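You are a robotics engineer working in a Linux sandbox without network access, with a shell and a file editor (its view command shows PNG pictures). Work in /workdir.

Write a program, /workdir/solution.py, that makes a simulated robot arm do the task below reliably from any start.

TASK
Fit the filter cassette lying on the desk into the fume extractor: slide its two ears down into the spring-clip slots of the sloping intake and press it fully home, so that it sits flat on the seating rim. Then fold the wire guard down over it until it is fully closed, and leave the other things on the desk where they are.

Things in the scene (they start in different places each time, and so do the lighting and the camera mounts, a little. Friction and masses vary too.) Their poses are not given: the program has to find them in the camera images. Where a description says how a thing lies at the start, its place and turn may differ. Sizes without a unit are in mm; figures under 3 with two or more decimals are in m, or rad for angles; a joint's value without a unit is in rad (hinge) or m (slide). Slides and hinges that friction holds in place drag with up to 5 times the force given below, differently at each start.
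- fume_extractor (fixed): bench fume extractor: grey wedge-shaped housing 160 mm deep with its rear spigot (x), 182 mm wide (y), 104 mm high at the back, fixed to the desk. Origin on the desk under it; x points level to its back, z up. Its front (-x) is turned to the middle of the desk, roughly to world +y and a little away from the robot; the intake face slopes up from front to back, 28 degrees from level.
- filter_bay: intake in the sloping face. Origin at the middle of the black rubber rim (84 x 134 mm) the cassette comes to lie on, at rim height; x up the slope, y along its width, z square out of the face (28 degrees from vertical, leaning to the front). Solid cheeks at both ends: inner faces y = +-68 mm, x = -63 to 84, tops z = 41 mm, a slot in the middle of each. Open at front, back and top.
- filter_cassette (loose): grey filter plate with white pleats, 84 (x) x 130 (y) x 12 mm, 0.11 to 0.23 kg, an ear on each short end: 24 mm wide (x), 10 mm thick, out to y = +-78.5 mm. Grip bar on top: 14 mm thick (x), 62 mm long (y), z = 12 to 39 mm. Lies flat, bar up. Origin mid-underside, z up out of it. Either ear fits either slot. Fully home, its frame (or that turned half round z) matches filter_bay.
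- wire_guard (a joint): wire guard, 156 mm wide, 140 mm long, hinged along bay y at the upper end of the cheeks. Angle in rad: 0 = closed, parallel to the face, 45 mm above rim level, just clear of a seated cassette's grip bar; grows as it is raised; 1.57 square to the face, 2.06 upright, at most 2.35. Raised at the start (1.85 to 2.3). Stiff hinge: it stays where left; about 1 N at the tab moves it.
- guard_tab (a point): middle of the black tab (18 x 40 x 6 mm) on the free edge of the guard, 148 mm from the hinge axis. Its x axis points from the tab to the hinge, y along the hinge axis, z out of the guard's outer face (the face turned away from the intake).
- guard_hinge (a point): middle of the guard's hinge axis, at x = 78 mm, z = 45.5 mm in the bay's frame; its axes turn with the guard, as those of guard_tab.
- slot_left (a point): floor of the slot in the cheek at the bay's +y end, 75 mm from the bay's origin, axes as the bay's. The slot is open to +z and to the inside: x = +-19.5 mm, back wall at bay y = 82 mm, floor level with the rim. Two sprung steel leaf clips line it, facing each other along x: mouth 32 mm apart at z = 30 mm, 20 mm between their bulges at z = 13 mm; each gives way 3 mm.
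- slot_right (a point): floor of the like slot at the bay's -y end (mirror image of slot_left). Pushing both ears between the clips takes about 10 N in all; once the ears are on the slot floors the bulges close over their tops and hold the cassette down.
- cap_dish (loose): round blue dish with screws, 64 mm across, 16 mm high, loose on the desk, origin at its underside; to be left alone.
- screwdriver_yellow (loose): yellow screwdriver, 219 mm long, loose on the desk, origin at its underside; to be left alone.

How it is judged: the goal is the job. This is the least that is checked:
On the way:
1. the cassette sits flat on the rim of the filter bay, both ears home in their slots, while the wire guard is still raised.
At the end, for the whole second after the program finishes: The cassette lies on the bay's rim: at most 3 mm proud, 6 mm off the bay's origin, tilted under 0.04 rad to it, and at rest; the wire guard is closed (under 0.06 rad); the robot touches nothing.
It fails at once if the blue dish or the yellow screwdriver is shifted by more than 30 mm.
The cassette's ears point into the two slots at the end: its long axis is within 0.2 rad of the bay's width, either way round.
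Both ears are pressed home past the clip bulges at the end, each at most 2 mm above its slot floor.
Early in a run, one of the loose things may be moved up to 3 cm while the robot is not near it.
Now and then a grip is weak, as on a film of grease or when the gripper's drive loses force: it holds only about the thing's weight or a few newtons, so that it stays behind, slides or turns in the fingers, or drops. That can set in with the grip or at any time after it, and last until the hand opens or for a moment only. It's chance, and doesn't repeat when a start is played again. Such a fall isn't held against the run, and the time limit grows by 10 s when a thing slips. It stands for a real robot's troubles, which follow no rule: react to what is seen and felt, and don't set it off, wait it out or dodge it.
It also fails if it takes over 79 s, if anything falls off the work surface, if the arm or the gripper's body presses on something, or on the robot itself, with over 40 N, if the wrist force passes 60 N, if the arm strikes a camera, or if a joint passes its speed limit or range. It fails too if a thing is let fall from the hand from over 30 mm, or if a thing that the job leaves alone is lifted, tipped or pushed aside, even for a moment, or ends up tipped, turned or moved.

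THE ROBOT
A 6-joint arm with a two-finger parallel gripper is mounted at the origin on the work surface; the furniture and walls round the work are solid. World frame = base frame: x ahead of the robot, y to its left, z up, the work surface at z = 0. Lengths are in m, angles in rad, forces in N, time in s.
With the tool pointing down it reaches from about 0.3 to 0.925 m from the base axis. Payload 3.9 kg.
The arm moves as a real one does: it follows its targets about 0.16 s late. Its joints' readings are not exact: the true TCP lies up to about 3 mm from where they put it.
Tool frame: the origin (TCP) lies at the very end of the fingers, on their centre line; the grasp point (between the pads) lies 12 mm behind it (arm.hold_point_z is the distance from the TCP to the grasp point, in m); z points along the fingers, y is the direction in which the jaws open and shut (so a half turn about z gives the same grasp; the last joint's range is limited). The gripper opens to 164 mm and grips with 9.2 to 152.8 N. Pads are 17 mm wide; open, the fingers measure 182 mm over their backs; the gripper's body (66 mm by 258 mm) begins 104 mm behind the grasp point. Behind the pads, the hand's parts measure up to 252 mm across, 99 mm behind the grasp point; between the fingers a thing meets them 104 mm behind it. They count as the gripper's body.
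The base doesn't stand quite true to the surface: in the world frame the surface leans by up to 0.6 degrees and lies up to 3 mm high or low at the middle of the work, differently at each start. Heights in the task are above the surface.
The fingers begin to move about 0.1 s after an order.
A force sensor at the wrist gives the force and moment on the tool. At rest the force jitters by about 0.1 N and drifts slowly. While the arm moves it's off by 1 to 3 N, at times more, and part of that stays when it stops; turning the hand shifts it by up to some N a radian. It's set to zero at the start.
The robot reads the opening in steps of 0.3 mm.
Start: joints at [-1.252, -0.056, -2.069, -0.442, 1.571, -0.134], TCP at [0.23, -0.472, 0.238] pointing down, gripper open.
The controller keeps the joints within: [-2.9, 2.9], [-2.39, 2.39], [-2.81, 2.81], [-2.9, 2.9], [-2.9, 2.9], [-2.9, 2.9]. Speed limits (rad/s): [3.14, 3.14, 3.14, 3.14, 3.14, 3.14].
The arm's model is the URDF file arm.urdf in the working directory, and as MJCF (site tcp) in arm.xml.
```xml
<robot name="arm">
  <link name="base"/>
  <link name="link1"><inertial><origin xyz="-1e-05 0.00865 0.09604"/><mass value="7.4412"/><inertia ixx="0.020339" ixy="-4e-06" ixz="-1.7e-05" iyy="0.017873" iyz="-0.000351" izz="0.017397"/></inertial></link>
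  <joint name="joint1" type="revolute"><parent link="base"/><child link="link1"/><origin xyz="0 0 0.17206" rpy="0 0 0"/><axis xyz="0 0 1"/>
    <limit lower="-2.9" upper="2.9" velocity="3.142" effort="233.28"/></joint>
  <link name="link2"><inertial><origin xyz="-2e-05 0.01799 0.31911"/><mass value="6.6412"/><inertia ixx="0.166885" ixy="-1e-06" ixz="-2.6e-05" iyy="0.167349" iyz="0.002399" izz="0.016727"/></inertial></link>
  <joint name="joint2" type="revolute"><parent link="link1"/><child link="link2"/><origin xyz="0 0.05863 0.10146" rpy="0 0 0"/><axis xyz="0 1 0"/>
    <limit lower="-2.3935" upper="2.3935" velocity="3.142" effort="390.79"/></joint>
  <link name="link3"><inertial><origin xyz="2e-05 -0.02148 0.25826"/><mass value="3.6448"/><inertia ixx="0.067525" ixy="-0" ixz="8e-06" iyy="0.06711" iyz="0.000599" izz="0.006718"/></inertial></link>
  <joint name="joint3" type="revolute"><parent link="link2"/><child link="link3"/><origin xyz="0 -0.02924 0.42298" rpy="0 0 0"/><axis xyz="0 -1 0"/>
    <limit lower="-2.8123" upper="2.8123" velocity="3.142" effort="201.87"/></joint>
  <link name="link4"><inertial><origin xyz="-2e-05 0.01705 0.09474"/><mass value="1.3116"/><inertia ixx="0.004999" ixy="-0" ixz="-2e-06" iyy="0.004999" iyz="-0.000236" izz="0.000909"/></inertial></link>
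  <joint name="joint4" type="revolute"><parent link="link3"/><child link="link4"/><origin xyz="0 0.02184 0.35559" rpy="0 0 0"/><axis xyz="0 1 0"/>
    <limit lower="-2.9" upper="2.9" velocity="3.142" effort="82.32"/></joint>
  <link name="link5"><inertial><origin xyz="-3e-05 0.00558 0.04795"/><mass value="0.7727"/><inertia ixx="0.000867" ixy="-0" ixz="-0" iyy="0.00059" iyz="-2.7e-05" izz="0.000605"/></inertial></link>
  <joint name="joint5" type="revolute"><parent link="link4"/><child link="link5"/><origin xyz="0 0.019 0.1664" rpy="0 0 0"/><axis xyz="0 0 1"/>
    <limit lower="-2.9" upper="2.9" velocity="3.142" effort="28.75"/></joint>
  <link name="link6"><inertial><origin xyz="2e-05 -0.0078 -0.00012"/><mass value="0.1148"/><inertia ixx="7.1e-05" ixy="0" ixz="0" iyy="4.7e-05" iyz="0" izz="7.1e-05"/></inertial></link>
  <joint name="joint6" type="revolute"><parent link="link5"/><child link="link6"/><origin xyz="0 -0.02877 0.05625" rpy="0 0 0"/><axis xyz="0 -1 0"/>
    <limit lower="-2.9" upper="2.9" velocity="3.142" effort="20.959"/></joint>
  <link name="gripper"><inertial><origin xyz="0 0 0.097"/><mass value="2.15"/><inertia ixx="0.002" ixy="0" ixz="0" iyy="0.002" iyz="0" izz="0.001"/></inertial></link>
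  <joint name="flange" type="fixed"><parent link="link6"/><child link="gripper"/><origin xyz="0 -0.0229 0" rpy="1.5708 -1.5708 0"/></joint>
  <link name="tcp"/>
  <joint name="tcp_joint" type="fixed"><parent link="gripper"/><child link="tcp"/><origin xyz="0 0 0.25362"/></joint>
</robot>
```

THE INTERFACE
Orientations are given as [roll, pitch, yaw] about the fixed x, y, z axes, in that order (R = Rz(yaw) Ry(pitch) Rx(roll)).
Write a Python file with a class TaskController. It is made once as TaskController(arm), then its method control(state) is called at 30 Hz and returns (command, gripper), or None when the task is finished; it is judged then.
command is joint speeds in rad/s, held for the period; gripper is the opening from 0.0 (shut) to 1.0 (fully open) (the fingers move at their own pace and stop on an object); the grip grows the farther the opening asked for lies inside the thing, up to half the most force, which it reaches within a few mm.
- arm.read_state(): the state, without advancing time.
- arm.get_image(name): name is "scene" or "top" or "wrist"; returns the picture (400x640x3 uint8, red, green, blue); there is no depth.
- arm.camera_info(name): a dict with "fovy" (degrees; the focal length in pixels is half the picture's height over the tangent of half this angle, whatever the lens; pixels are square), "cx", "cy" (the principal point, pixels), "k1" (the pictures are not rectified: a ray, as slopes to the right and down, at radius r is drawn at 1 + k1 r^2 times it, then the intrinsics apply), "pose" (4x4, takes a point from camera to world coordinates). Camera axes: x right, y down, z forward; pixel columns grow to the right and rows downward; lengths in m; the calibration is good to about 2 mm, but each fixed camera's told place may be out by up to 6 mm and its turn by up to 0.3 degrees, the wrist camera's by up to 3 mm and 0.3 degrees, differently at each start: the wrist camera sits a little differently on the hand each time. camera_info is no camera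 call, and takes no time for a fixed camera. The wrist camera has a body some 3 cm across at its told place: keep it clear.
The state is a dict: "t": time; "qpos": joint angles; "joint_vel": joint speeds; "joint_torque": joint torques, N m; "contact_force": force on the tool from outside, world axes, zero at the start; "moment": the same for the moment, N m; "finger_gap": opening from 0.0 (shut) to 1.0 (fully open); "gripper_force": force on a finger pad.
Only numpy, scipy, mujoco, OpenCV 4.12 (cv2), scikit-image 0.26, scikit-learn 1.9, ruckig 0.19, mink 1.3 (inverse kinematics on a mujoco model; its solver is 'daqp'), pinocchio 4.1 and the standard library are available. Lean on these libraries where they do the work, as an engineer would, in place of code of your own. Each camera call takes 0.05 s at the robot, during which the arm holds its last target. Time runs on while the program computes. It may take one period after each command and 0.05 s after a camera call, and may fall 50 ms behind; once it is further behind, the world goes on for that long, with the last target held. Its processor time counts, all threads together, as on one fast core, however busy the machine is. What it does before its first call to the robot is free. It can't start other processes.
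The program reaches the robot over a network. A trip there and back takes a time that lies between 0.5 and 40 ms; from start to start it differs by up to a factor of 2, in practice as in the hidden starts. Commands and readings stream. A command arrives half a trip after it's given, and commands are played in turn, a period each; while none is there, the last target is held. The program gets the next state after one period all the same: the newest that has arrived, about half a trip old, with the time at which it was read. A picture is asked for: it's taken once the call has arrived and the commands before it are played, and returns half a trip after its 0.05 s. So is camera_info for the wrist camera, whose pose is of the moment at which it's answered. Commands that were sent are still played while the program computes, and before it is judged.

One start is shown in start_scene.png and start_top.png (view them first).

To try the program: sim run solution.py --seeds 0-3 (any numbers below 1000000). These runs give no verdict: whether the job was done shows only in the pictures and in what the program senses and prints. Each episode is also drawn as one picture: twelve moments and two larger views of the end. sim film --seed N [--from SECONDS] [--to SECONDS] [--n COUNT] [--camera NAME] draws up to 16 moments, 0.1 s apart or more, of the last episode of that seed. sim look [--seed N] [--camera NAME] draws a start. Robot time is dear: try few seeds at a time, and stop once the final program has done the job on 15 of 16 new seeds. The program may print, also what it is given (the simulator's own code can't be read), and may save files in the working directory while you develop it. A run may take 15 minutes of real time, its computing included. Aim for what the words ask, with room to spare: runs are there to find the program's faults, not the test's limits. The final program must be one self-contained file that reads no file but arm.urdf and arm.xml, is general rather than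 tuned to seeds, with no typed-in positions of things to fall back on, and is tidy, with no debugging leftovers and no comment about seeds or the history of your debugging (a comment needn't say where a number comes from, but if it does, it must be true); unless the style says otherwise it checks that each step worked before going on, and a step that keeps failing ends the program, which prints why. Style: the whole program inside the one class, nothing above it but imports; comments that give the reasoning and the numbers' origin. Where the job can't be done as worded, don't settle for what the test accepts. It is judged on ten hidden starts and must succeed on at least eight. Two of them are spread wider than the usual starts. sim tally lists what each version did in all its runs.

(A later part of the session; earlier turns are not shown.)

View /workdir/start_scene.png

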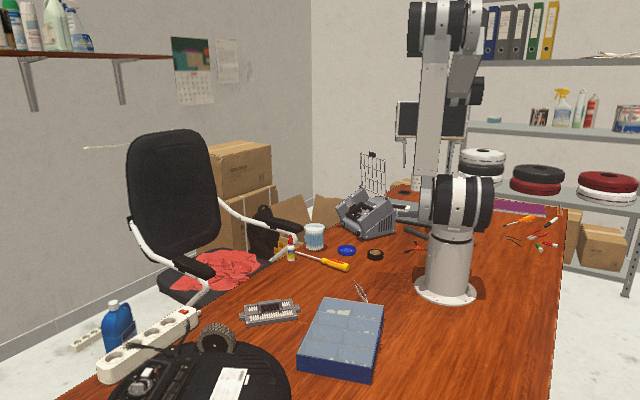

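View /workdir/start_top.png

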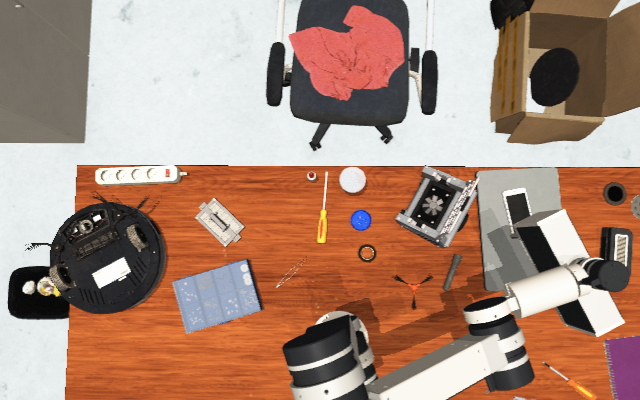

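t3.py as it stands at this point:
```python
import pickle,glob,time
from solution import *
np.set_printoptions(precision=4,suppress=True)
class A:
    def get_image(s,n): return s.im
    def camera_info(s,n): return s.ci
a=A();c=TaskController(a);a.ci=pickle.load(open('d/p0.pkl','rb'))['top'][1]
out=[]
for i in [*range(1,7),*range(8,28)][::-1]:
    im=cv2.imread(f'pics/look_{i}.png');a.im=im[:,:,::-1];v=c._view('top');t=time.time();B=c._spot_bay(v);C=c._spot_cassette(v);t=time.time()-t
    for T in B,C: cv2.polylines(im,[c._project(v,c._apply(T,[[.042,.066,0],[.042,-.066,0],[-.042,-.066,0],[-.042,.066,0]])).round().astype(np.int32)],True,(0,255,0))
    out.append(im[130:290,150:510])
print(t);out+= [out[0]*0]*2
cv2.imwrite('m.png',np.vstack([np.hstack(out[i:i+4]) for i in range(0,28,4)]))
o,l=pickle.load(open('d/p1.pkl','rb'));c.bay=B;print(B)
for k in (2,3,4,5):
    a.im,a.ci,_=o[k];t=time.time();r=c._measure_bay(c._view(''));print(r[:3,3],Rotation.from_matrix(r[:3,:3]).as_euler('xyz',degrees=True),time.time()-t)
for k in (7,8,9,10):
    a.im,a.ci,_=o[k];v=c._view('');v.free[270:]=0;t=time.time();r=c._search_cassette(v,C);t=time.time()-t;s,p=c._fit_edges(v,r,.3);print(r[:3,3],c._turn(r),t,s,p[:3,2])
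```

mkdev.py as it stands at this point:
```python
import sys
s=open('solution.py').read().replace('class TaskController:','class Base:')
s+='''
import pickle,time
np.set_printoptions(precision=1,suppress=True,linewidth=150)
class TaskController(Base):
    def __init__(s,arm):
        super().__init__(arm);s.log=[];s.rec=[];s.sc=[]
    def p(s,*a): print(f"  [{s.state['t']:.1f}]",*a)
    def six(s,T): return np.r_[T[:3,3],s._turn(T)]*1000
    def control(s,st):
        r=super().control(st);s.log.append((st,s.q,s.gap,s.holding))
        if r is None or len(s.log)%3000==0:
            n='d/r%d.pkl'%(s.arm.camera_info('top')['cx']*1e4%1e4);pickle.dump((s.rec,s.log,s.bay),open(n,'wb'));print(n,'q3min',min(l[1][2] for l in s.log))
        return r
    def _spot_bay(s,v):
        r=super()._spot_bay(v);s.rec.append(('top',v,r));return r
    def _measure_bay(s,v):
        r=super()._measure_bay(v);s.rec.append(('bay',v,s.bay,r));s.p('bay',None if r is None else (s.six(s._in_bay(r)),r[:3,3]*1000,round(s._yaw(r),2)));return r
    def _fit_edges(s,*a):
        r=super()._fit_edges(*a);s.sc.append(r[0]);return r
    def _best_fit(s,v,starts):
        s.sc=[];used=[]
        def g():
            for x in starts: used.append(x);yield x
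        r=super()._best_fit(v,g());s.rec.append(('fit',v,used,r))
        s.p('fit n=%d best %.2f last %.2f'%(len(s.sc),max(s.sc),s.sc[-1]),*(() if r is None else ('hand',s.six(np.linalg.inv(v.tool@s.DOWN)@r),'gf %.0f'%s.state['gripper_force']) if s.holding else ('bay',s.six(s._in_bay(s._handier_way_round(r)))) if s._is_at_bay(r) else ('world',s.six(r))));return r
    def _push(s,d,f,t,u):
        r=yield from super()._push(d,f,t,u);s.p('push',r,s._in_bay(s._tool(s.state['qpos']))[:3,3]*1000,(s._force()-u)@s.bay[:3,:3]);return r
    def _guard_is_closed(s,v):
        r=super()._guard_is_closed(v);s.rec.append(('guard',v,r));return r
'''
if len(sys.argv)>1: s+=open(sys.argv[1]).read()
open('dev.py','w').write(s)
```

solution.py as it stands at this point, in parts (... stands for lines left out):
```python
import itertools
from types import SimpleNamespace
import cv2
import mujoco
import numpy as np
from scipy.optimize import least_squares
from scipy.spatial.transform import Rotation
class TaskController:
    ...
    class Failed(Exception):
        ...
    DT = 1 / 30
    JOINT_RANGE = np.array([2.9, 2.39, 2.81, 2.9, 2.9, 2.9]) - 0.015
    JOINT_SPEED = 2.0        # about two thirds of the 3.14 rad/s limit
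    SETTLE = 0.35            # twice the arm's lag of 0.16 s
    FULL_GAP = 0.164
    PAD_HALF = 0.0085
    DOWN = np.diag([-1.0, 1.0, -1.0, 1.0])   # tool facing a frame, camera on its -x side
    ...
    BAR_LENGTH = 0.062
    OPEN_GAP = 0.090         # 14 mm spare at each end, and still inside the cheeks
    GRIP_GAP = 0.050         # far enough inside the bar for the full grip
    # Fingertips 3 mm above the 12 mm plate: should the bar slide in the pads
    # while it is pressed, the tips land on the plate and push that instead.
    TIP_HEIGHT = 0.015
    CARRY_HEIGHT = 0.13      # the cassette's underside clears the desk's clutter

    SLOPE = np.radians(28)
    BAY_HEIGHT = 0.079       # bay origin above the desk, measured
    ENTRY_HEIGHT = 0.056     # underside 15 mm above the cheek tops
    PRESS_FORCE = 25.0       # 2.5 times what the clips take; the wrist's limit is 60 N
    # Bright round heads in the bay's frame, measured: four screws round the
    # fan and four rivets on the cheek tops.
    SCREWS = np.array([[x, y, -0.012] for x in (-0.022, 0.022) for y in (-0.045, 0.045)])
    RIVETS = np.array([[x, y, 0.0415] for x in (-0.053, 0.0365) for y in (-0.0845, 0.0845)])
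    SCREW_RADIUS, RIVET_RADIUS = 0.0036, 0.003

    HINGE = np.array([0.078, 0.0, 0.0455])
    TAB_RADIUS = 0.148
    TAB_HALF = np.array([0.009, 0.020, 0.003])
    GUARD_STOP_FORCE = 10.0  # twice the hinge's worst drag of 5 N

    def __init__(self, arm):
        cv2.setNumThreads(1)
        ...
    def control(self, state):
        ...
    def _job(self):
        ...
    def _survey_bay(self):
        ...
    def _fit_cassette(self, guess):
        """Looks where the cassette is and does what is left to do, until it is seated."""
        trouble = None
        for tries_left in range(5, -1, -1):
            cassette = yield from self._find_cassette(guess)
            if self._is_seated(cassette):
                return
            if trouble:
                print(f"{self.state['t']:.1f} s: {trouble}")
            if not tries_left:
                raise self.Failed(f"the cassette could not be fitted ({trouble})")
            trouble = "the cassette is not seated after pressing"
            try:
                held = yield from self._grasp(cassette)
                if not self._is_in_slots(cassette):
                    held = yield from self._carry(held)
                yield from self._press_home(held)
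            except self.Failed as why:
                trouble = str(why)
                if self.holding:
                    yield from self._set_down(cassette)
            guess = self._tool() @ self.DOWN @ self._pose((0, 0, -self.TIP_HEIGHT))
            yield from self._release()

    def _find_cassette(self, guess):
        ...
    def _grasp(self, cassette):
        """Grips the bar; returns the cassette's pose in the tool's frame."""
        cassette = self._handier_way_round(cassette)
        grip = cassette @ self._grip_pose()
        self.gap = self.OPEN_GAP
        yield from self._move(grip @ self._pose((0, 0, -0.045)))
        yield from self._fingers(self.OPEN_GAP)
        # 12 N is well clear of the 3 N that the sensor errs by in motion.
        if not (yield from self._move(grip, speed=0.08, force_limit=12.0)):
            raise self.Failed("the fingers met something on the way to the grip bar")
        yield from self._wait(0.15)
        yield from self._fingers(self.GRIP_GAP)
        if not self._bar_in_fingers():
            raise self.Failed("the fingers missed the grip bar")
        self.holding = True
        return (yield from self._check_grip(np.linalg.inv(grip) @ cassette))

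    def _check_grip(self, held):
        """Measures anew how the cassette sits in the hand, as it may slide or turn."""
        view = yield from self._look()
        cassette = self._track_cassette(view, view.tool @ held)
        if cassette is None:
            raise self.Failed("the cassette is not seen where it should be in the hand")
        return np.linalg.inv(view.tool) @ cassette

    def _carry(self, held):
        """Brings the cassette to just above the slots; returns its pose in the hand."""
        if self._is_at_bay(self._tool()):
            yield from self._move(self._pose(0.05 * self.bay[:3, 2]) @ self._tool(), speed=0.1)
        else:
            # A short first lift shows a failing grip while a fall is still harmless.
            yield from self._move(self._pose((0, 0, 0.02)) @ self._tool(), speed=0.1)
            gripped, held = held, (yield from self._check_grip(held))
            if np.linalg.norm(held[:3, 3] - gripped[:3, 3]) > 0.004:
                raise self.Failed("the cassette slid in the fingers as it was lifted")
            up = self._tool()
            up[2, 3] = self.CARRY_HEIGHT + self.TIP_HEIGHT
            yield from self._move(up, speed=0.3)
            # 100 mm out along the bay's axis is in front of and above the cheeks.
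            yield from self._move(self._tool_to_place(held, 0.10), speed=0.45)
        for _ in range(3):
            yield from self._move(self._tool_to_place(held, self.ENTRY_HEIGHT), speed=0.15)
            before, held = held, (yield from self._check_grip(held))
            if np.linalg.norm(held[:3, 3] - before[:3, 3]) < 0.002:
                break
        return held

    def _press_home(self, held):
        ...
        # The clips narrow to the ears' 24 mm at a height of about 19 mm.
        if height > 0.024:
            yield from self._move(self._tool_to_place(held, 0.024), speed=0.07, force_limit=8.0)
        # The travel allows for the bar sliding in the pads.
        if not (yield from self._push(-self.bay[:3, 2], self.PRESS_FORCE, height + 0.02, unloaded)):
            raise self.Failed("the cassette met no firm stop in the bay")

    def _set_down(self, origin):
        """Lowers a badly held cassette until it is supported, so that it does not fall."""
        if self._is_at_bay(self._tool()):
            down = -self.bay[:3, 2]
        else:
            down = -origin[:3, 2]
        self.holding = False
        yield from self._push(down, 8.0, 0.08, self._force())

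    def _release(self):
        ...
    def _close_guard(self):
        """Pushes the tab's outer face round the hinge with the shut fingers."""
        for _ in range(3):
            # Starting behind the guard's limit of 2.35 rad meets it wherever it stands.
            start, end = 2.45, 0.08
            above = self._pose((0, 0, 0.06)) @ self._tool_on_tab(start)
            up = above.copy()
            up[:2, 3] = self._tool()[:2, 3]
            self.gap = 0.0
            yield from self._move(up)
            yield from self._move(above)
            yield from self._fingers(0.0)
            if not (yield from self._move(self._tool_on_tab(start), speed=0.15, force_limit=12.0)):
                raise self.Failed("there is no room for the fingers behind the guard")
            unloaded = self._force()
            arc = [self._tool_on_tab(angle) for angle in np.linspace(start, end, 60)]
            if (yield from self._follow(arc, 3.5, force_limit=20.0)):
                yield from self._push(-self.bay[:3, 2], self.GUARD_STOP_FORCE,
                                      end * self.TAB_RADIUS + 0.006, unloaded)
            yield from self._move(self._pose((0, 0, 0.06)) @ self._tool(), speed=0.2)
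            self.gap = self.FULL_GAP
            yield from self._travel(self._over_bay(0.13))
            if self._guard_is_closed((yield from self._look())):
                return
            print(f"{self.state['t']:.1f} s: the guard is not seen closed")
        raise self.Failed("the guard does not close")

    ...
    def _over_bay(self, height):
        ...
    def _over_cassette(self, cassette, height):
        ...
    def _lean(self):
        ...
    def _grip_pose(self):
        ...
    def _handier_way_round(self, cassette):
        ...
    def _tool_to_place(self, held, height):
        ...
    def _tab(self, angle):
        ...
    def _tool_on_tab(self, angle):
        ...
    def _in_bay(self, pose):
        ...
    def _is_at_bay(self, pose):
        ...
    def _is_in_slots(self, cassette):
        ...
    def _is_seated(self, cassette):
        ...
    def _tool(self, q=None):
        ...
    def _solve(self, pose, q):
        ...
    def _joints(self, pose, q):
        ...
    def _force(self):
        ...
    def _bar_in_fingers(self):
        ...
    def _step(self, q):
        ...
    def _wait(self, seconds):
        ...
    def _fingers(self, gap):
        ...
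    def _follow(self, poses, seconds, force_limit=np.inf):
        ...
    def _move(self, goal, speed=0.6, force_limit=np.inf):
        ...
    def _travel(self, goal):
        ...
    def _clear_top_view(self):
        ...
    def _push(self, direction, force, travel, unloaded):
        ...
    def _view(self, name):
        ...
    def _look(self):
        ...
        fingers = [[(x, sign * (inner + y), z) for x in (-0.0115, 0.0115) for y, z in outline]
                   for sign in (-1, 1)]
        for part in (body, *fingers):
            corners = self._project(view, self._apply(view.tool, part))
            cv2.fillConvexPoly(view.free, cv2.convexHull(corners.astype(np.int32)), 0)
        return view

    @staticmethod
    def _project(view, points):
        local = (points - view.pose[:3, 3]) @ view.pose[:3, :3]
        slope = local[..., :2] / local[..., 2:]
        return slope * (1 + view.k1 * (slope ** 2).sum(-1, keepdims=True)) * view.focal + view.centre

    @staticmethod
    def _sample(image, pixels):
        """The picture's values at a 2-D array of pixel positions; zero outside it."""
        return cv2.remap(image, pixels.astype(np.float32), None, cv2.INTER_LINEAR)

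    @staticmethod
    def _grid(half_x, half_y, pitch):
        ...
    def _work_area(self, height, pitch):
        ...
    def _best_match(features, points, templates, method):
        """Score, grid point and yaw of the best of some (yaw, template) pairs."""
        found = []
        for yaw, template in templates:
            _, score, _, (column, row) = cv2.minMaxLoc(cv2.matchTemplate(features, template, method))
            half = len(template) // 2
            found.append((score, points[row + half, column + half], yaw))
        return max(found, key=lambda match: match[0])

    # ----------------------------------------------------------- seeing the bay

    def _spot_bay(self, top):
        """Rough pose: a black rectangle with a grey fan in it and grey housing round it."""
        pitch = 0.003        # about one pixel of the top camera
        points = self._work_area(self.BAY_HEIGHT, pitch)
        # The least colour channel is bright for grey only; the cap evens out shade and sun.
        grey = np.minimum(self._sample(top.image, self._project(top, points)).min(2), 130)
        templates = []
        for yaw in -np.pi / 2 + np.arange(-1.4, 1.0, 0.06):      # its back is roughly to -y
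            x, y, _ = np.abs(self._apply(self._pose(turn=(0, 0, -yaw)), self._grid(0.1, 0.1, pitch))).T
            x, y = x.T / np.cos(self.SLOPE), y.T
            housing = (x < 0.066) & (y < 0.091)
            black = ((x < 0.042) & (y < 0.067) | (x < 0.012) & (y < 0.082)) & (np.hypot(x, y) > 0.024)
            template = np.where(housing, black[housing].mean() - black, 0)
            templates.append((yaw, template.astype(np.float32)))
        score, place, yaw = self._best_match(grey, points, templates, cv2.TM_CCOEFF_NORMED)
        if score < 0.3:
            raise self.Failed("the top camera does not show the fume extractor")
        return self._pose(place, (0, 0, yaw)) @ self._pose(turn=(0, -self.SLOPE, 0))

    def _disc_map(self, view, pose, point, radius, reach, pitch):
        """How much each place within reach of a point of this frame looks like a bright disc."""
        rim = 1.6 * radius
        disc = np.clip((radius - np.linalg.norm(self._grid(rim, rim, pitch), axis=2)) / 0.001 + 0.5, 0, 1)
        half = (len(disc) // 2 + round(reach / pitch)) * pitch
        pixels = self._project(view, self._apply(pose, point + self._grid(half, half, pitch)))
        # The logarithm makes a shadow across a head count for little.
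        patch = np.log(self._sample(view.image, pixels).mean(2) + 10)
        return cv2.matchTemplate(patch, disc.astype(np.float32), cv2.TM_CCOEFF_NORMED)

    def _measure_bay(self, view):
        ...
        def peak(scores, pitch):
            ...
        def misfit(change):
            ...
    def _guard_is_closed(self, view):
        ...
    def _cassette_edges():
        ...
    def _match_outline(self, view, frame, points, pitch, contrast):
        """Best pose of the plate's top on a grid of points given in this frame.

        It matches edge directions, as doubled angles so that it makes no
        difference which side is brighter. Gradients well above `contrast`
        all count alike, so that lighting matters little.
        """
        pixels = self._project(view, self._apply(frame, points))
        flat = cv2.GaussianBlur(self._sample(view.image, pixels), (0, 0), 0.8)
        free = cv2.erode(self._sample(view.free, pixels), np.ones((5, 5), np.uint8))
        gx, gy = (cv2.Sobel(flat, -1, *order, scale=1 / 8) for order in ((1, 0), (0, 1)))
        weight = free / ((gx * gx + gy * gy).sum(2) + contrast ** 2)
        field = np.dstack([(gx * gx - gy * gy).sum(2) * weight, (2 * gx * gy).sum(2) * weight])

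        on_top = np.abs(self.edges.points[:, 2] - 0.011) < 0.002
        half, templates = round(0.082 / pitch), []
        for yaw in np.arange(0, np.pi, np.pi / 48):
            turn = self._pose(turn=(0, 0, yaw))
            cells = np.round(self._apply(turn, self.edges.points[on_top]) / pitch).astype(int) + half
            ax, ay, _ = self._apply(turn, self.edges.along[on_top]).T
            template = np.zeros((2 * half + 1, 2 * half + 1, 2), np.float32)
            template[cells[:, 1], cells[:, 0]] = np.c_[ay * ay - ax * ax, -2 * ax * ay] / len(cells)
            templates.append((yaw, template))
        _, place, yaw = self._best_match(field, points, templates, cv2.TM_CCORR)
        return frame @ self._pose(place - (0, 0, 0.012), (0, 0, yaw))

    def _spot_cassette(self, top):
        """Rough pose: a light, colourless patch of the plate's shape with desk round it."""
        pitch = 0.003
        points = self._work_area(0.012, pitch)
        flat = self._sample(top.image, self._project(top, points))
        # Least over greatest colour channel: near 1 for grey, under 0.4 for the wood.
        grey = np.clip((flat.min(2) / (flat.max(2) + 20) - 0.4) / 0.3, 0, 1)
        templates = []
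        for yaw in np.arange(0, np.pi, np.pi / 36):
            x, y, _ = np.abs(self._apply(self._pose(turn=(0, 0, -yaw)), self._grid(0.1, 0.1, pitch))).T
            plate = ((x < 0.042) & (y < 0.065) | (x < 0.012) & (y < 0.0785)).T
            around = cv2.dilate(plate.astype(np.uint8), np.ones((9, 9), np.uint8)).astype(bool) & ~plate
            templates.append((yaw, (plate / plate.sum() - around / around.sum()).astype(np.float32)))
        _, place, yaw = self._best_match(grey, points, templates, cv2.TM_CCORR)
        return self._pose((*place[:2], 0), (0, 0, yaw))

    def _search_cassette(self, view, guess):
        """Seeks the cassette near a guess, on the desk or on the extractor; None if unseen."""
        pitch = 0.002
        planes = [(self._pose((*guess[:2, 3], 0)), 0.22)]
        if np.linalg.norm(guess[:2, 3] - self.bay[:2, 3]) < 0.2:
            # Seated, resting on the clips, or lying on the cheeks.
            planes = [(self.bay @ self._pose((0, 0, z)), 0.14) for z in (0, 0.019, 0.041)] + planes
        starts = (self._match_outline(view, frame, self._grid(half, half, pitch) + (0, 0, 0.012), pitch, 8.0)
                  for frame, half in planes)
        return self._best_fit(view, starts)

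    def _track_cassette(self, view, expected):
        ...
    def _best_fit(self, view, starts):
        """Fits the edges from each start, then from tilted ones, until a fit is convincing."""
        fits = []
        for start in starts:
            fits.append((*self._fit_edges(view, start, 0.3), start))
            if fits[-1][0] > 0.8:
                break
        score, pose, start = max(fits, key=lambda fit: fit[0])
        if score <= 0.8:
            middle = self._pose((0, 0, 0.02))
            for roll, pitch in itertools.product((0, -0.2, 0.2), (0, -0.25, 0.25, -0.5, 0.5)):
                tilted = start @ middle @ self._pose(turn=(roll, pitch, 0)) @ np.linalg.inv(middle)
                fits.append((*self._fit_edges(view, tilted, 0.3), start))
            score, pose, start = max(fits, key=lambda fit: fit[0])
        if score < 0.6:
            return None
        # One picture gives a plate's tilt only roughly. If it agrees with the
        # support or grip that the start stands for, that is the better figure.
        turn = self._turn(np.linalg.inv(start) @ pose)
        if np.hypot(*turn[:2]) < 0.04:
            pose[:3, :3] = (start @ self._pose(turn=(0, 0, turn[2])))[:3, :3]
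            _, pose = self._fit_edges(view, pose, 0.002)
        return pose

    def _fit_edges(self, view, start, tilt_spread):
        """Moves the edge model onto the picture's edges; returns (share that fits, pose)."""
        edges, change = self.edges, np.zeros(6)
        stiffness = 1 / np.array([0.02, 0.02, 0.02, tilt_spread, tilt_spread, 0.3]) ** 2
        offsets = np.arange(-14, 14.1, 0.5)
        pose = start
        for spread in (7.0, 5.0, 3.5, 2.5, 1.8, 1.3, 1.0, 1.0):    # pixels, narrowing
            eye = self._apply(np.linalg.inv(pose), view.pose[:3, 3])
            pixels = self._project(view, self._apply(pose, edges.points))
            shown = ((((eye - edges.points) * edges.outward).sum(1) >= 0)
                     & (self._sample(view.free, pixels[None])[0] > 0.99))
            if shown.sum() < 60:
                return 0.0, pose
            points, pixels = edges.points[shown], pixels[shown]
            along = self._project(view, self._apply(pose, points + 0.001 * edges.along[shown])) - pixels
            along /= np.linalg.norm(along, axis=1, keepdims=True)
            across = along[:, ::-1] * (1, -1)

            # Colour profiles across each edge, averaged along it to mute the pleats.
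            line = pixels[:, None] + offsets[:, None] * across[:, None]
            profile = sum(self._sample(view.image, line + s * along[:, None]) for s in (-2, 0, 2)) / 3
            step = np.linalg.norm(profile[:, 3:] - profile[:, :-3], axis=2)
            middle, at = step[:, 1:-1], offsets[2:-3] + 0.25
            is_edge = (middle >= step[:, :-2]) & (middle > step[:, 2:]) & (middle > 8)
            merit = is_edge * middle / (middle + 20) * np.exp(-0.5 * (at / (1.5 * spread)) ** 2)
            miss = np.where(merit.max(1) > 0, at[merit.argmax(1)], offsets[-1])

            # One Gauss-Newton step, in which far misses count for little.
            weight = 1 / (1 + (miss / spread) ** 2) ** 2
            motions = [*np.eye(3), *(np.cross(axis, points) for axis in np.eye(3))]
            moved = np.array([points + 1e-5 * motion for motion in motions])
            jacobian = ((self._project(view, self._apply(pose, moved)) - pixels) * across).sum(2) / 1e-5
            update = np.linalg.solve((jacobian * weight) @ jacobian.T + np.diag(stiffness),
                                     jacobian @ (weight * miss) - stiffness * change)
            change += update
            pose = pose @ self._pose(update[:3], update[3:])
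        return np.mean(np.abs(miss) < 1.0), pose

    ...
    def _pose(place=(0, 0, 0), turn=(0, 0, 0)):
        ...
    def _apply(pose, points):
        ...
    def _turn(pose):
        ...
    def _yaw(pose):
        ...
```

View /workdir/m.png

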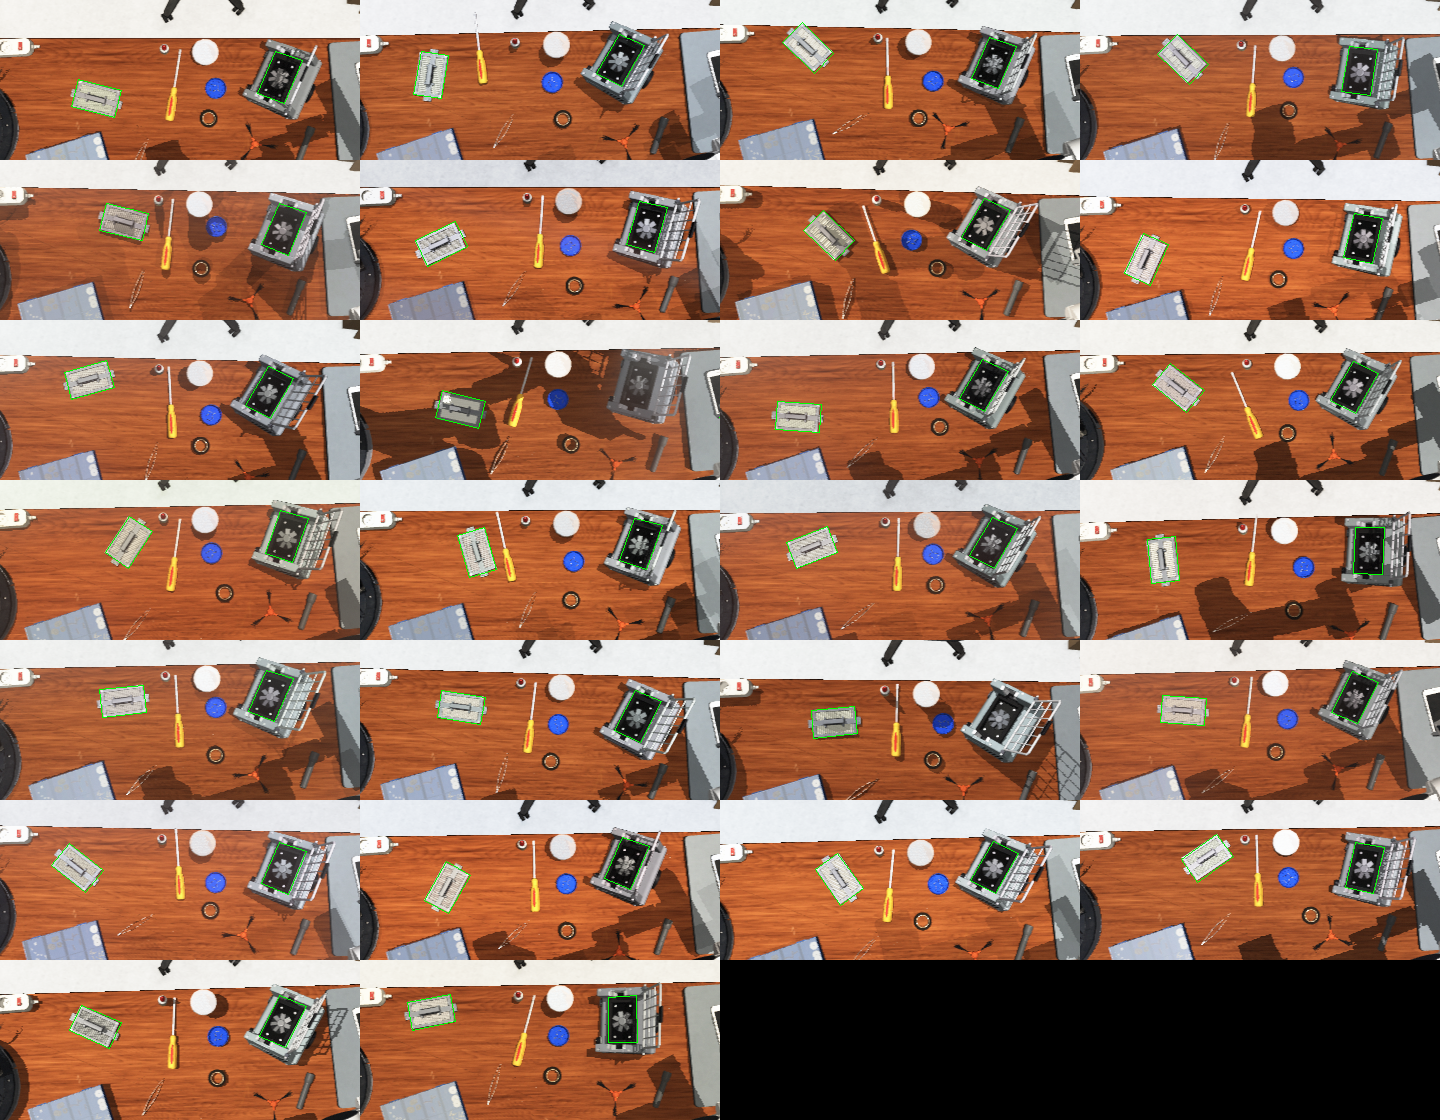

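```bash
cd /workdir; cat > ed.py <<'E'
def sub(a,b,f='solution.py'):
    s=open(f).read();assert s.count(a)==1,(s.count(a),a);open(f,'w').write(s.replace(a,b))
def between(a,b,new,f='solution.py'):
    s=open(f).read();i=s.index(a);j=s.index(b,i);open(f,'w').write(s[:i]+new+s[j:])
E
python3 - <<'E'
from ed import *
between('    def _spot_bay','    def _disc_map','''    def _spot_bay(self, top):
        """Rough pose: a dark rectangle with a fan in it, in a grey housing on the wood."""
        pitch = 0.003        # about one pixel of the top camera
        points = self._work_area(self.BAY_HEIGHT, pitch)
        flat = self._sample(top.image, self._project(top, points))
        # Only lighter or darker than the surroundings counts, as glare can wash out the black.
        light = np.log(flat.mean(2) + 10)
        light = np.tanh((light - cv2.GaussianBlur(light, (0, 0), 0.02 / pitch)) / 0.12)
        features = np.dstack([light, self._colourless(flat)])
        templates = []
        for yaw in -np.pi / 2 + np.arange(-1.4, 1.0, 0.06):      # its back is roughly to -y
            x, y = self._template_axes(yaw, 0.12, pitch)
            x /= np.cos(self.SLOPE)
            housing, margin = (x < 0.062) & (y < 0.09), (x < 0.125) & (y < 0.115)
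            fan = np.hypot(x, y) < 0.022
            well = (x < 0.042) & (y < 0.067)
            shades = (self._mean_over(fan) + self._mean_over(housing & ~well)) / 2 - self._mean_over(well & ~fan)
            outline = self._mean_over(housing) - self._mean_over(margin & ~housing)
            templates.append((yaw, np.dstack([shades, 2 * outline])))
        score, place, yaw = self._best_match(features, points, templates)
        if score < 1.0:
            raise self.Failed("the top camera does not show the fume extractor")
        return self._pose(place, (0, 0, yaw)) @ self._pose(turn=(0, -self.SLOPE, 0))

''')
between('    def _spot_cassette','    def _search_cassette','''    def _spot_cassette(self, top):
        """Rough pose: a colourless patch of the plate's shape with wood round it."""
        pitch = 0.003
        points = self._work_area(0.012, pitch)
        grey = self._colourless(self._sample(top.image, self._project(top, points)))
        templates = []
        for yaw in np.arange(0, np.pi, np.pi / 36):
            x, y = self._template_axes(yaw, 0.1, pitch)
            plate = (x < 0.042) & (y < 0.065) | (x < 0.012) & (y < 0.0785)
            margin = (x < 0.054) & (y < 0.077) | (x < 0.024) & (y < 0.09)
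            templates.append((yaw, self._mean_over(plate) - self._mean_over(margin & ~plate)))
        _, place, yaw = self._best_match(grey, points, templates)
        return self._pose((*place[:2], 0), (0, 0, yaw))

''')
between('    @staticmethod\n    def _best_match','        """Score, grid','''    def _template_axes(self, yaw, half, pitch):
        """|x| and |y| of a square template's cells, in a frame turned by yaw."""
        cells = np.abs(self._apply(self._pose(turn=(0, 0, -yaw)), self._grid(half, half, pitch)))
        return cells[..., 0], cells[..., 1]

    @staticmethod
    def _mean_over(region):
        """The template that averages a picture over a region."""
        return (region / region.sum()).astype(np.float32)

    @staticmethod
    def _colourless(image):
        """1 for black, grey and white; 0 for colours as strong as the desk's wood."""
        saturation = np.ptp(image, axis=2) / (image.max(2) + 15)
        return np.clip((0.45 - saturation) / 0.25, 0, 1)

    @staticmethod
    def _best_match(features, points, templates):
''')
sub('template, method))','template, cv2.TM_CCORR))')
sub('templates, cv2.TM_CCORR)','templates)')
s=open('t3.py').read().replace('out=[]','''out=[]
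ob=c._best_match
def bm(f,p,t):
    m=np.max([cv2.matchTemplate(f,x,cv2.TM_CCORR) for _,x in t],0);_,s,_,at=cv2.minMaxLoc(m);cv2.circle(m,at,20,-9,-1);print('%.2f/%.2f'%(s,m.max()),end='  ');return ob(f,p,t)
c._best_match=bm''');open('t3.py','w').write(s)
E
python3 t3.py; python3 mkdev.py; sim run dev.py --seeds 1
```

View /workdir/m.png

```text
2.49/1.65  0.94/0.46  2.18/1.40  0.93/0.45  2.34/1.53  0.80/0.47  2.42/1.36  0.85/0.45  2.36/1.41  0.92/0.48  2.45/1.32  0.94/0.46  2.25/1.83  0.94/0.47  2.58/1.66  0.94/0.46  2.29/1.42  0.92/0.46  2.10/1.48  0.92/0.45  2.38/1.55  0.94/0.46  2.34/1.63  0.93/0.45  2.16/1.30  0.93/0.47  2.35/1.51  0.94/0.46  2.15/1.38  0.93/0.46  2.36/1.62  0.93/0.46  2.16/1.30  0.94/0.46  2.49/1.47  0.94/0.46  2.25/1.61  0.91/0.44  2.20/1.48  0.94/0.47  2.35/1.35  0.95/0.48  2.34/1.67  0.94/0.46  2.18/1.56  0.93/0.45  2.47/1.32  0.91/0.45  2.38/1.34  0.95/0.46  2.50/1.36  0.95/0.46  0.6612341403961182
[[-0.0177  0.9998  0.0094  0.399 ]
 [-0.8828 -0.02    0.4694 -0.201 ]
 [ 0.4695  0.      0.8829  0.079 ]
 [ 0.      0.      0.      1.    ]]
[ 0.3978 -0.211   0.0758] [ -1.0215 -28.2028 -93.1583] 0.024628162384033203
[ 0.3988 -0.2126  0.0777] [ -0.5735 -28.1068 -93.2784] 0.016733407974243164
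[ 0.3994 -0.212   0.0777] [ -0.8288 -28.0451 -93.3255] 0.01638627052307129
[ 0.3994 -0.212   0.078 ] [ -0.6839 -28.0745 -93.3244] 0.016715049743652344
0.75/0.35  [ 0.4654  0.3379 -0.0029] [0.     0.001  0.1526] 0.23601484298706055 0.9883720930232558 [ 0.019  -0.0066  0.9998]
0.74/0.36  [ 0.4658  0.3383 -0.0023] [-0.      0.0014  0.1527] 0.239699125289917 0.9341085271317829 [ 0.014  -0.0024  0.9999]
0.68/0.31  [ 0.4656  0.3385 -0.0021] [0.0001 0.0019 0.1525] 0.24333667755126953 0.8793103448275862 [ 0.0198 -0.0106  0.9997]
0.69/0.29  [ 0.4659  0.3364 -0.0024] [-0.0004  0.0011  0.1535] 0.24102425575256348 0.9844961240310077 [0.0103 0.0131 0.9999]
seed 1: stopped at 34.50 s: the force at the wrist passed 60 N (34.5 s, 2.14 s of it while the program computed)
  peaks (forces smoothed over 0.04 s; joint_speed as a share of its limit): {'wrist_N': 64.21, 'joint_speed': 0.52}
  printed:
      [3.8] bay (array([  9.4,   0.1,  -7. , -31.2,  -3.1, -33. ]), array([ 398.9, -212.6,   77.2]), np.float64(-1.63))
      [4.8] bay (array([-0.2,  0.4,  0.8, -1.1,  0.7,  0.5]), array([ 399.4, -212. ,   77.8]), np.float64(-1.63))
      [7.8] fit n=2 best 0.94 last 0.94 world [465.5 337.9  -3.5  -0.2   0.6 151.8]
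      [8.9] fit n=2 best 0.92 last 0.92 world [465.5 338.2  -2.3  -0.2   2.5 153. ]
      [11.8] fit n=1 best 0.89 last 0.89 hand [  0.2  -1.3 -13.6  -4.1 -49.6  -1.5] gf 76
      [12.6] fit n=1 best 0.84 last 0.84 hand [   1.4   -1.2  -12.2    6.8 -110.3    0.8] gf 76
      [16.7] fit n=24 best 0.81 last 0.78 hand [ -2.6  -0.4 -19.8   5.6 184.1   2.2] gf 76
      [17.8] fit n=24 best 0.76 last 0.30 hand [  0.5  -0.3 -14.4  46.1  35.1   8.8] gf 76
      [18.8] fit n=24 best 0.79 last 0.32 hand [  2.3   2.5 -26.1 157.6  14.5  26.4] gf 76
      [22.0] push True [-1.4  4.1 25.4] [-0.1 -6.9 28.2]
      [23.7] fit n=1 best 0.85 last 0.85 bay [  0.5  -0.4   5.7 -91.8 -20.3   2.8]
    23.7 s: the cassette is not seated after pressing
      [26.6] fit n=24 best 0.63 last 0.26 hand [  -1.     2.6  -30.2  -90.9 -107.6  -24.9] gf 77
      [27.9] push True [ 2.3 -1.4 20.2] [-6.2 -3.4 25.9]
      [29.6] fit n=19 best 0.86 last 0.45 bay [ -0.8  -1.9   7.6 110.9  93.9   9.7]
    29.6 s: the cassette is not seated after pressing
      [33.0] fit n=1 best 0.85 last 0.85 hand [ -1.    0.4 -16.7  38.3  15.8   3.4] gf 3
seed 1 drawn, picture: /workdir/pics/film_3_1.png
1 run
```

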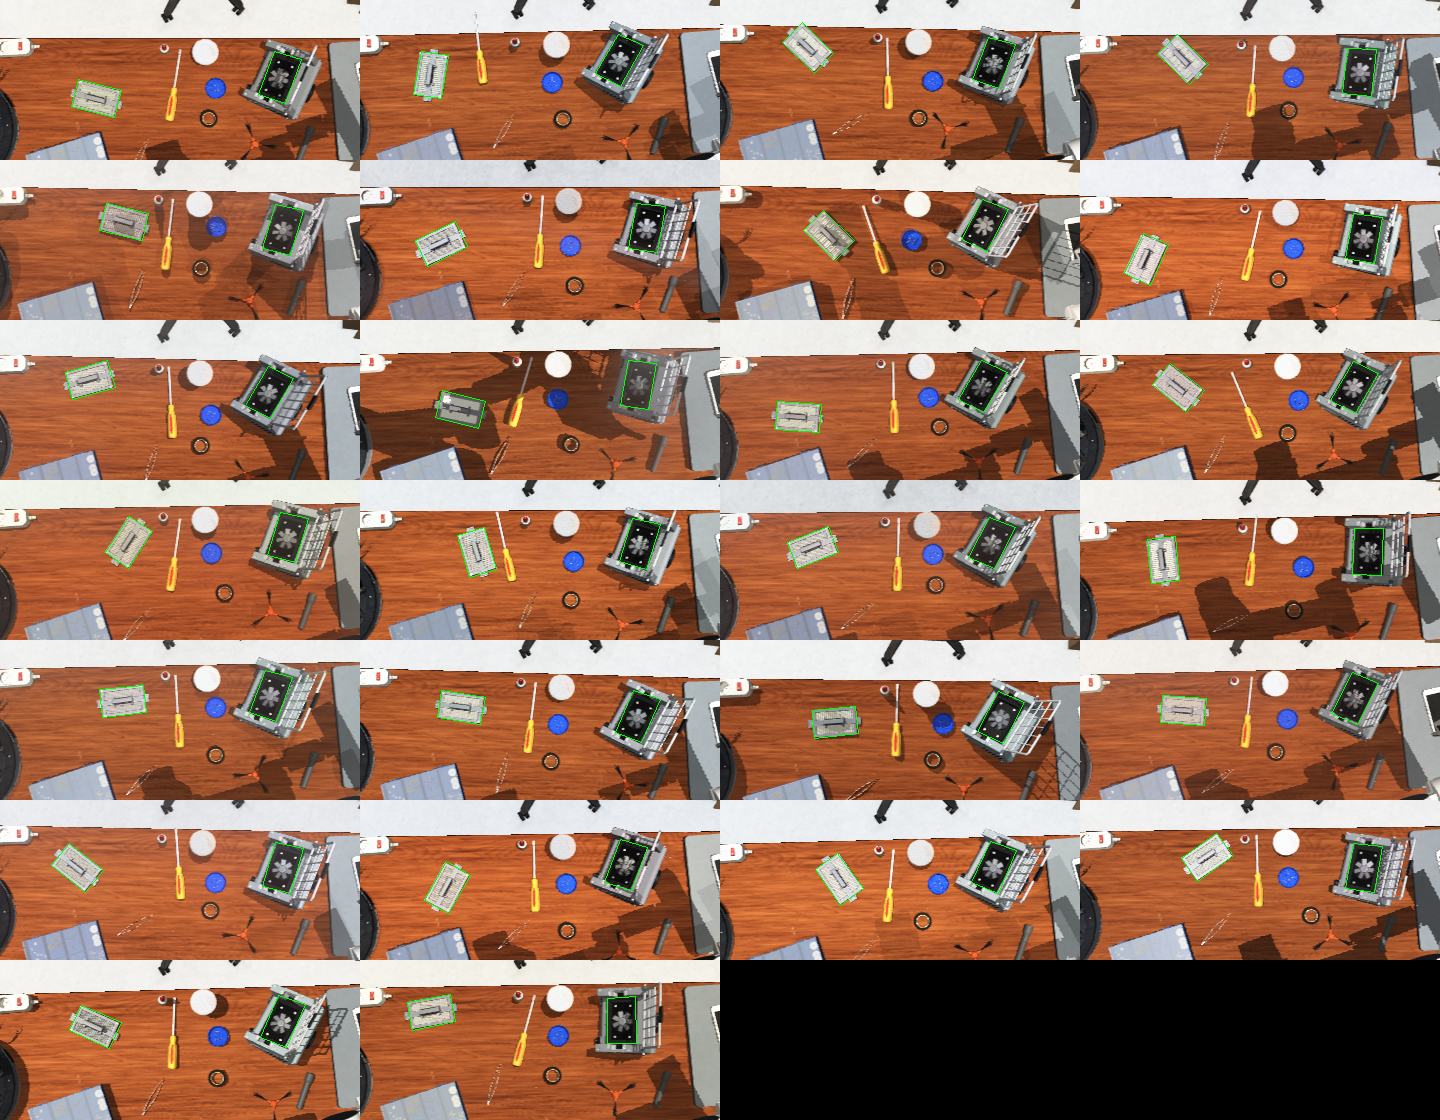

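```bash
cd /workdir; sim film --seed 1 --from 11.5 --to 34.4 --n 16 --camera wrist
```

```text
picture: /workdir/pics/part_0_1.png
```

View /workdir/pics/part_0_1.png

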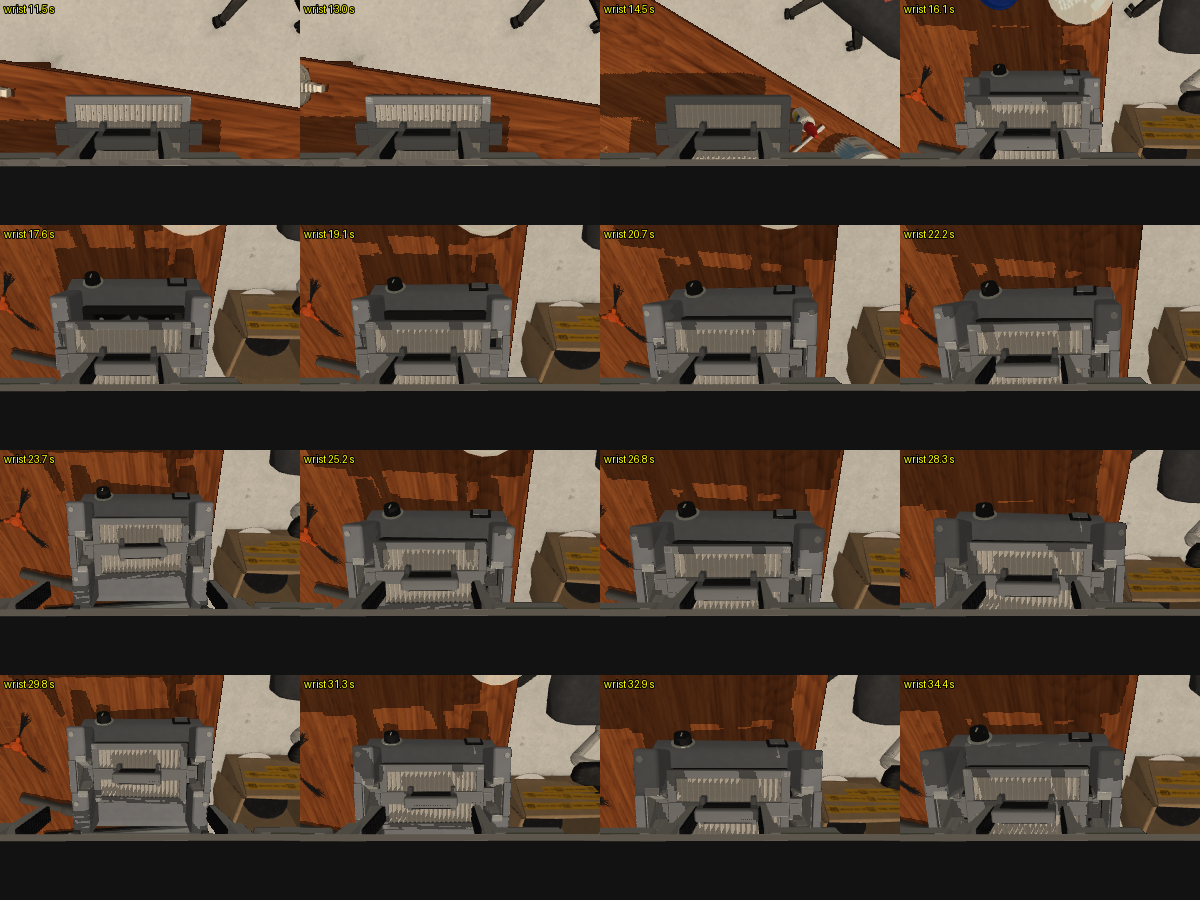

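```bash
cd /workdir; python3 - <<'E'
from ed import *
sub('''            try:
                held = yield from self._grasp(cassette)
                if not self._is_in_slots(cassette):
                    held = yield from self._carry(held)
                yield from self._press_home(held)
''','''            if self._is_in_slots(cassette):
                yield from self._press_on_bar(cassette)
                guess = cassette
                continue
            try:
                held = yield from self._grasp(cassette)
                held = yield from self._carry(held)
                yield from self._press_home(held)
''')
between('        return (yield from self._check_grip(np.linalg.inv(grip)','    def _carry','''        # The pads have centred the bar, but where that is as the camera sees it is what counts.
        view = yield from self._look()
        _, cassette = self._fit_edges(view, cassette, self.ON_SUPPORT)
        return np.linalg.inv(view.tool) @ cassette

    def _check_grip(self, held):
        """The cassette's pose in the hand, measured anew if it has slid or turned.

        Half of it is hidden, which makes a new fit rough: the old pose stands
        unless another explains the picture clearly better.
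        """
        view = yield from self._look()
        expected = view.tool @ held
        unmoved, _ = self._fit_edges(view, expected, self.FIXED)
        if unmoved > 0.75:
            return held
        pads = self._pose((0, 0, self.TIP_HEIGHT + self.arm.hold_point_z))
        slips = [pads @ self._pose((0, 0, z), (0, pitch, 0)) @ np.linalg.inv(pads)
                 for z in (0, -0.008, -0.016) for pitch in (0, -0.15, 0.15, 0.3, 0.45)]
        score, cassette = max((self._fit_edges(view, expected @ slip, self.IN_PADS) for slip in slips),
                              key=lambda fit: fit[0])
        if max(score, unmoved) < 0.5:
            raise self.Failed("the cassette is not seen where it should be in the hand")
        return np.linalg.inv(view.tool) @ cassette if score > unmoved + 0.2 else held

''')
between('        for _ in range(3):\n            yield from self._move(self._tool_to_place(held, self.ENTRY','    def _set_down','''        held = yield from self._check_grip(held)
        yield from self._move(self._tool_to_place(held, self.ENTRY_HEIGHT), speed=0.12, force_limit=10.0)
        return held

    def _press_home(self, held):
        """Slides the ears into the slots and presses until the rim stops the cassette."""
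        held = yield from self._check_grip(held)
        yield from self._move(self._tool_to_place(held, self.ENTRY_HEIGHT), speed=0.05, force_limit=10.0)
        # The travel allows for the bar sliding in the pads.
        if not (yield from self._push(-self.bay[:3, 2], self.PRESS_FORCE,
                                      self.ENTRY_HEIGHT + 0.025, self._force())):
            raise self.Failed("the cassette met no firm stop in the bay")

    def _press_on_bar(self, cassette):
        """Presses a cassette that stands proud in its slots with the shut fingertips.

        Not being gripped, it is free to square itself up on the rim.
        """
        bar_top = self._apply(self._in_bay(cassette), (0, 0, 0.039))
        # Aimed at a point below the bar's final place, so the tips follow it as it rights itself.
        way = (0, 0, 0.015) - bar_top
        way /= np.linalg.norm(way)
        self.gap = 0.0
        yield from self._move(self.bay @ self._pose(bar_top - 0.04 * way) @ self._lean() @ self.DOWN)
        yield from self._fingers(0.0)
        way = self.bay[:3, :3] @ way
        yield from self._move(self._pose(0.03 * way) @ self._tool(), speed=0.1, force_limit=10.0)
        yield from self._push(way, self.PRESS_FORCE + 5, 0.05, self._force())
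        yield from self._move(self._pose(0.04 * self.bay[:3, 2]) @ self._tool(), speed=0.2)

''')
sub('''    HINGE = np''','''    # How freely an edge fit may change x, y, z and the turns about them.
    FREE = (0.02, 0.02, 0.02, 0.3, 0.3, 0.3)
    KNOWN_TILT = (0.02, 0.02, 0.02, 1e-4, 1e-4, 0.3)
    ON_SUPPORT = (0.02, 0.02, 1e-6, 1e-4, 1e-4, 0.3)
    IN_PADS = (0.02, 1e-6, 0.02, 1e-5, 0.1, 1e-5)
    FIXED = (1e-6,) * 6

    HINGE = np''')
sub('view, start, 0.3)','view, start, self.FREE)');sub('view, tilted, 0.3)','view, tilted, self.FREE)');sub('view, pose, 0.002)','view, pose, self.KNOWN_TILT)')
sub('start, tilt_spread):','start, freedom):');sub('np.array([0.02, 0.02, 0.02, tilt_spread, tilt_spread, 0.3]) ** 2','np.square(freedom)')
sub('ENTRY_HEIGHT = 0.056     # underside 15 mm','ENTRY_HEIGHT = 0.051     # underside 10 mm')
f='mkdev.py'
between("        if r is None or len","        return r","""        if r is None or len(s.log)%30==0:
            pickle.dump((s.rec,s.log[s.n:],s.bay),s.f);s.f.flush();s.rec=[];s.n=len(s.log)
        if r is None: print('q3min %.2f'%min(l[1][2] for l in s.log))
""",f)
sub("r=super()._spot_bay(v);","n='d/r%04d.pkl'%(v.centre[0]*1e4%1e4);print(n);s.f=open(n,'wb');s.n=0;r=super()._spot_bay(v);",f)
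sub("    def _push(s","""    def _check_grip(s,h):
        s.sc=[];r=yield from super()._check_grip(h);s.rec.append(('grip',s.v,h,r));s.p('grip unmoved %.2f best %.2f'%(s.sc[0],max(s.sc)),s.six(s.DOWN@r),'gf %.0f'%s.state['gripper_force'],'' if r is h else 'MOVED');return r
    def _look(s):
        s.v=yield from super()._look();return s.v
    def _push(s""",f)
E
cat > show.py <<'E'
import pickle,sys
from solution import *
np.set_printoptions(precision=2,suppress=True,linewidth=160)
class A: hold_point_z=.0115
c=TaskController(A())
def load(n):
    f=open(n if '/' in n else f'd/r{n}.pkl','rb');R=[];L=[]
    try:
        while 1: r,l,c.bay=pickle.load(f);R+=r;L+=l
    except EOFError: return R,L
def draw(r):
    v=r[1];im=cv2.resize(v.image[:,:,::-1]*(.6+.4*v.free[...,None]),None,fx=2,fy=2,interpolation=cv2.INTER_CUBIC).clip(0,255).astype(np.uint8)
    X=None
    if r[0]=='fit' and r[3] is not None: X=c._apply(r[3],c.edges.points)
    if r[0]=='grip': X=c._apply(v.tool@r[3],c.edges.points)
    if r[0]=='bay' and r[3] is not None: X=c._apply(r[3],np.r_[c.SCREWS,c.RIVETS])
    if r[0]=='guard': X=c._apply(c._tab(0),c._grid(.009,.02,.003).reshape(-1,3)+(0,0,.003))
    if X is not None:
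        for u in c._project(v,X): cv2.circle(im,tuple((u*2+.5).round().astype(int)),1,(0,255,0),-1)
    return im[100:580,280:960]
if __name__=='__main__':
    ims=[draw(r) for n in sys.argv[2:] for r in load(n)[0] if r[0] in sys.argv[1]];ims+=[ims[0]*0]*(-len(ims)%3)
    cv2.imwrite('m.png',np.vstack([np.hstack(ims[i:i+3]) for i in range(0,len(ims),3)]))
E
python3 mkdev.py; sim run dev.py --seeds 1;  sim run dev.py --seeds 20
```

```text
seed 1: ran (35.43 s, 0.96 s of it while the program computed)
  peaks (forces smoothed over 0.04 s; joint_speed as a share of its limit): {'wrist_N': 25.49, 'joint_speed': 0.49}
  printed:
    d/r1014.pkl
      [3.8] bay (array([  9.4,   0.1,  -7. , -31.2,  -3.1, -33. ]), array([ 398.9, -212.6,   77.2]), np.float64(-1.63))
      [4.8] bay (array([-0.2,  0.4,  0.8, -1.1,  0.7,  0.5]), array([ 399.4, -212. ,   77.8]), np.float64(-1.63))
      [7.8] fit n=2 best 0.94 last 0.94 world [465.5 337.9  -3.4  -0.    0.  151.8]
      [8.9] fit n=2 best 0.92 last 0.91 world [465.6 338.2  -2.2  -0.    0.  153.4]
      [12.6] grip unmoved 0.87 best 0.87 [ -0.3  -1.3 -15.   -0.   -0.   -0.8] gf 76 
      [16.2] grip unmoved 0.25 best 0.65 [   2.6   -1.3  -10.4   -0.1 -138.4   -0.8] gf 76 MOVED
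      [17.6] grip unmoved 0.57 best 0.82 [ -0.7  -1.3 -13.5   0.   56.   -0.8] gf 76 MOVED
      [21.7] push True [ 2.   1.8 14.2] [ 1.  -8.1 24.7]
      [23.4] fit n=2 best 0.84 last 0.84 bay [ 0.9 -0.  -2.3 -0.  -0.  -0.5]
      [32.4] push True [-68.7   0.8  50.9] [ 1.9 -9.3 18. ]
    Done at 34.0 s: cassette seen seated, guard seen closed.
    q3min -2.66
seed 1 drawn, picture: /workdir/pics/film_4_1.png
1 run
seed 20: ran (34.69 s, 1.12 s of it while the program computed)
  peaks (forces smoothed over 0.04 s; joint_speed as a share of its limit): {'wrist_N': 32.85, 'joint_speed': 0.55}
  printed:
    d/r1014.pkl
      [3.7] bay (array([ -5.6,  -3.9,   5.4, -46.5,  -5. , -92.2]), array([ 402.7, -267.9,   81.1]), np.float64(-1.87))
      [4.7] bay (array([-0. ,  0.2, -0.1,  4.1,  1. , -0.5]), array([ 402.9, -268. ,   81. ]), np.float64(-1.87))
      [7.6] fit n=2 best 0.93 last 0.93 world [ 342.6  232.8   -1.9    0.     0.  2907.4]
      [8.6] fit n=10 best 0.80 last 0.79 world [ 343.3  232.9   -1.     0.     0.  2905.1]
      [12.4] grip unmoved 0.90 best 0.90 [  0.2   0.9 -15.   -0.   -0.   -0.3] gf 76 
      [15.9] grip unmoved 0.36 best 0.66 [  0.9   0.9 -11.5  -0.  -75.7  -0.3] gf 76 MOVED
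      [17.3] grip unmoved 0.59 best 0.69 [  0.9   0.9 -11.5  -0.  -75.7  -0.3] gf 76 
      [20.9] push True [-0.7 -0.  16.9] [-7.3 -5.3 27.7]
      [22.6] fit n=2 best 0.89 last 0.89 bay [-0.9  0.5  0.   0.   0.   1.2]
      [31.7] push True [-68.7   0.8  50.7] [ 2.6 -8.8 18.2]
    Done at 33.3 s: cassette seen seated, guard seen closed.
    q3min -2.67
seed 20 drawn, picture: /workdir/pics/film_5_20.png
1 run
```

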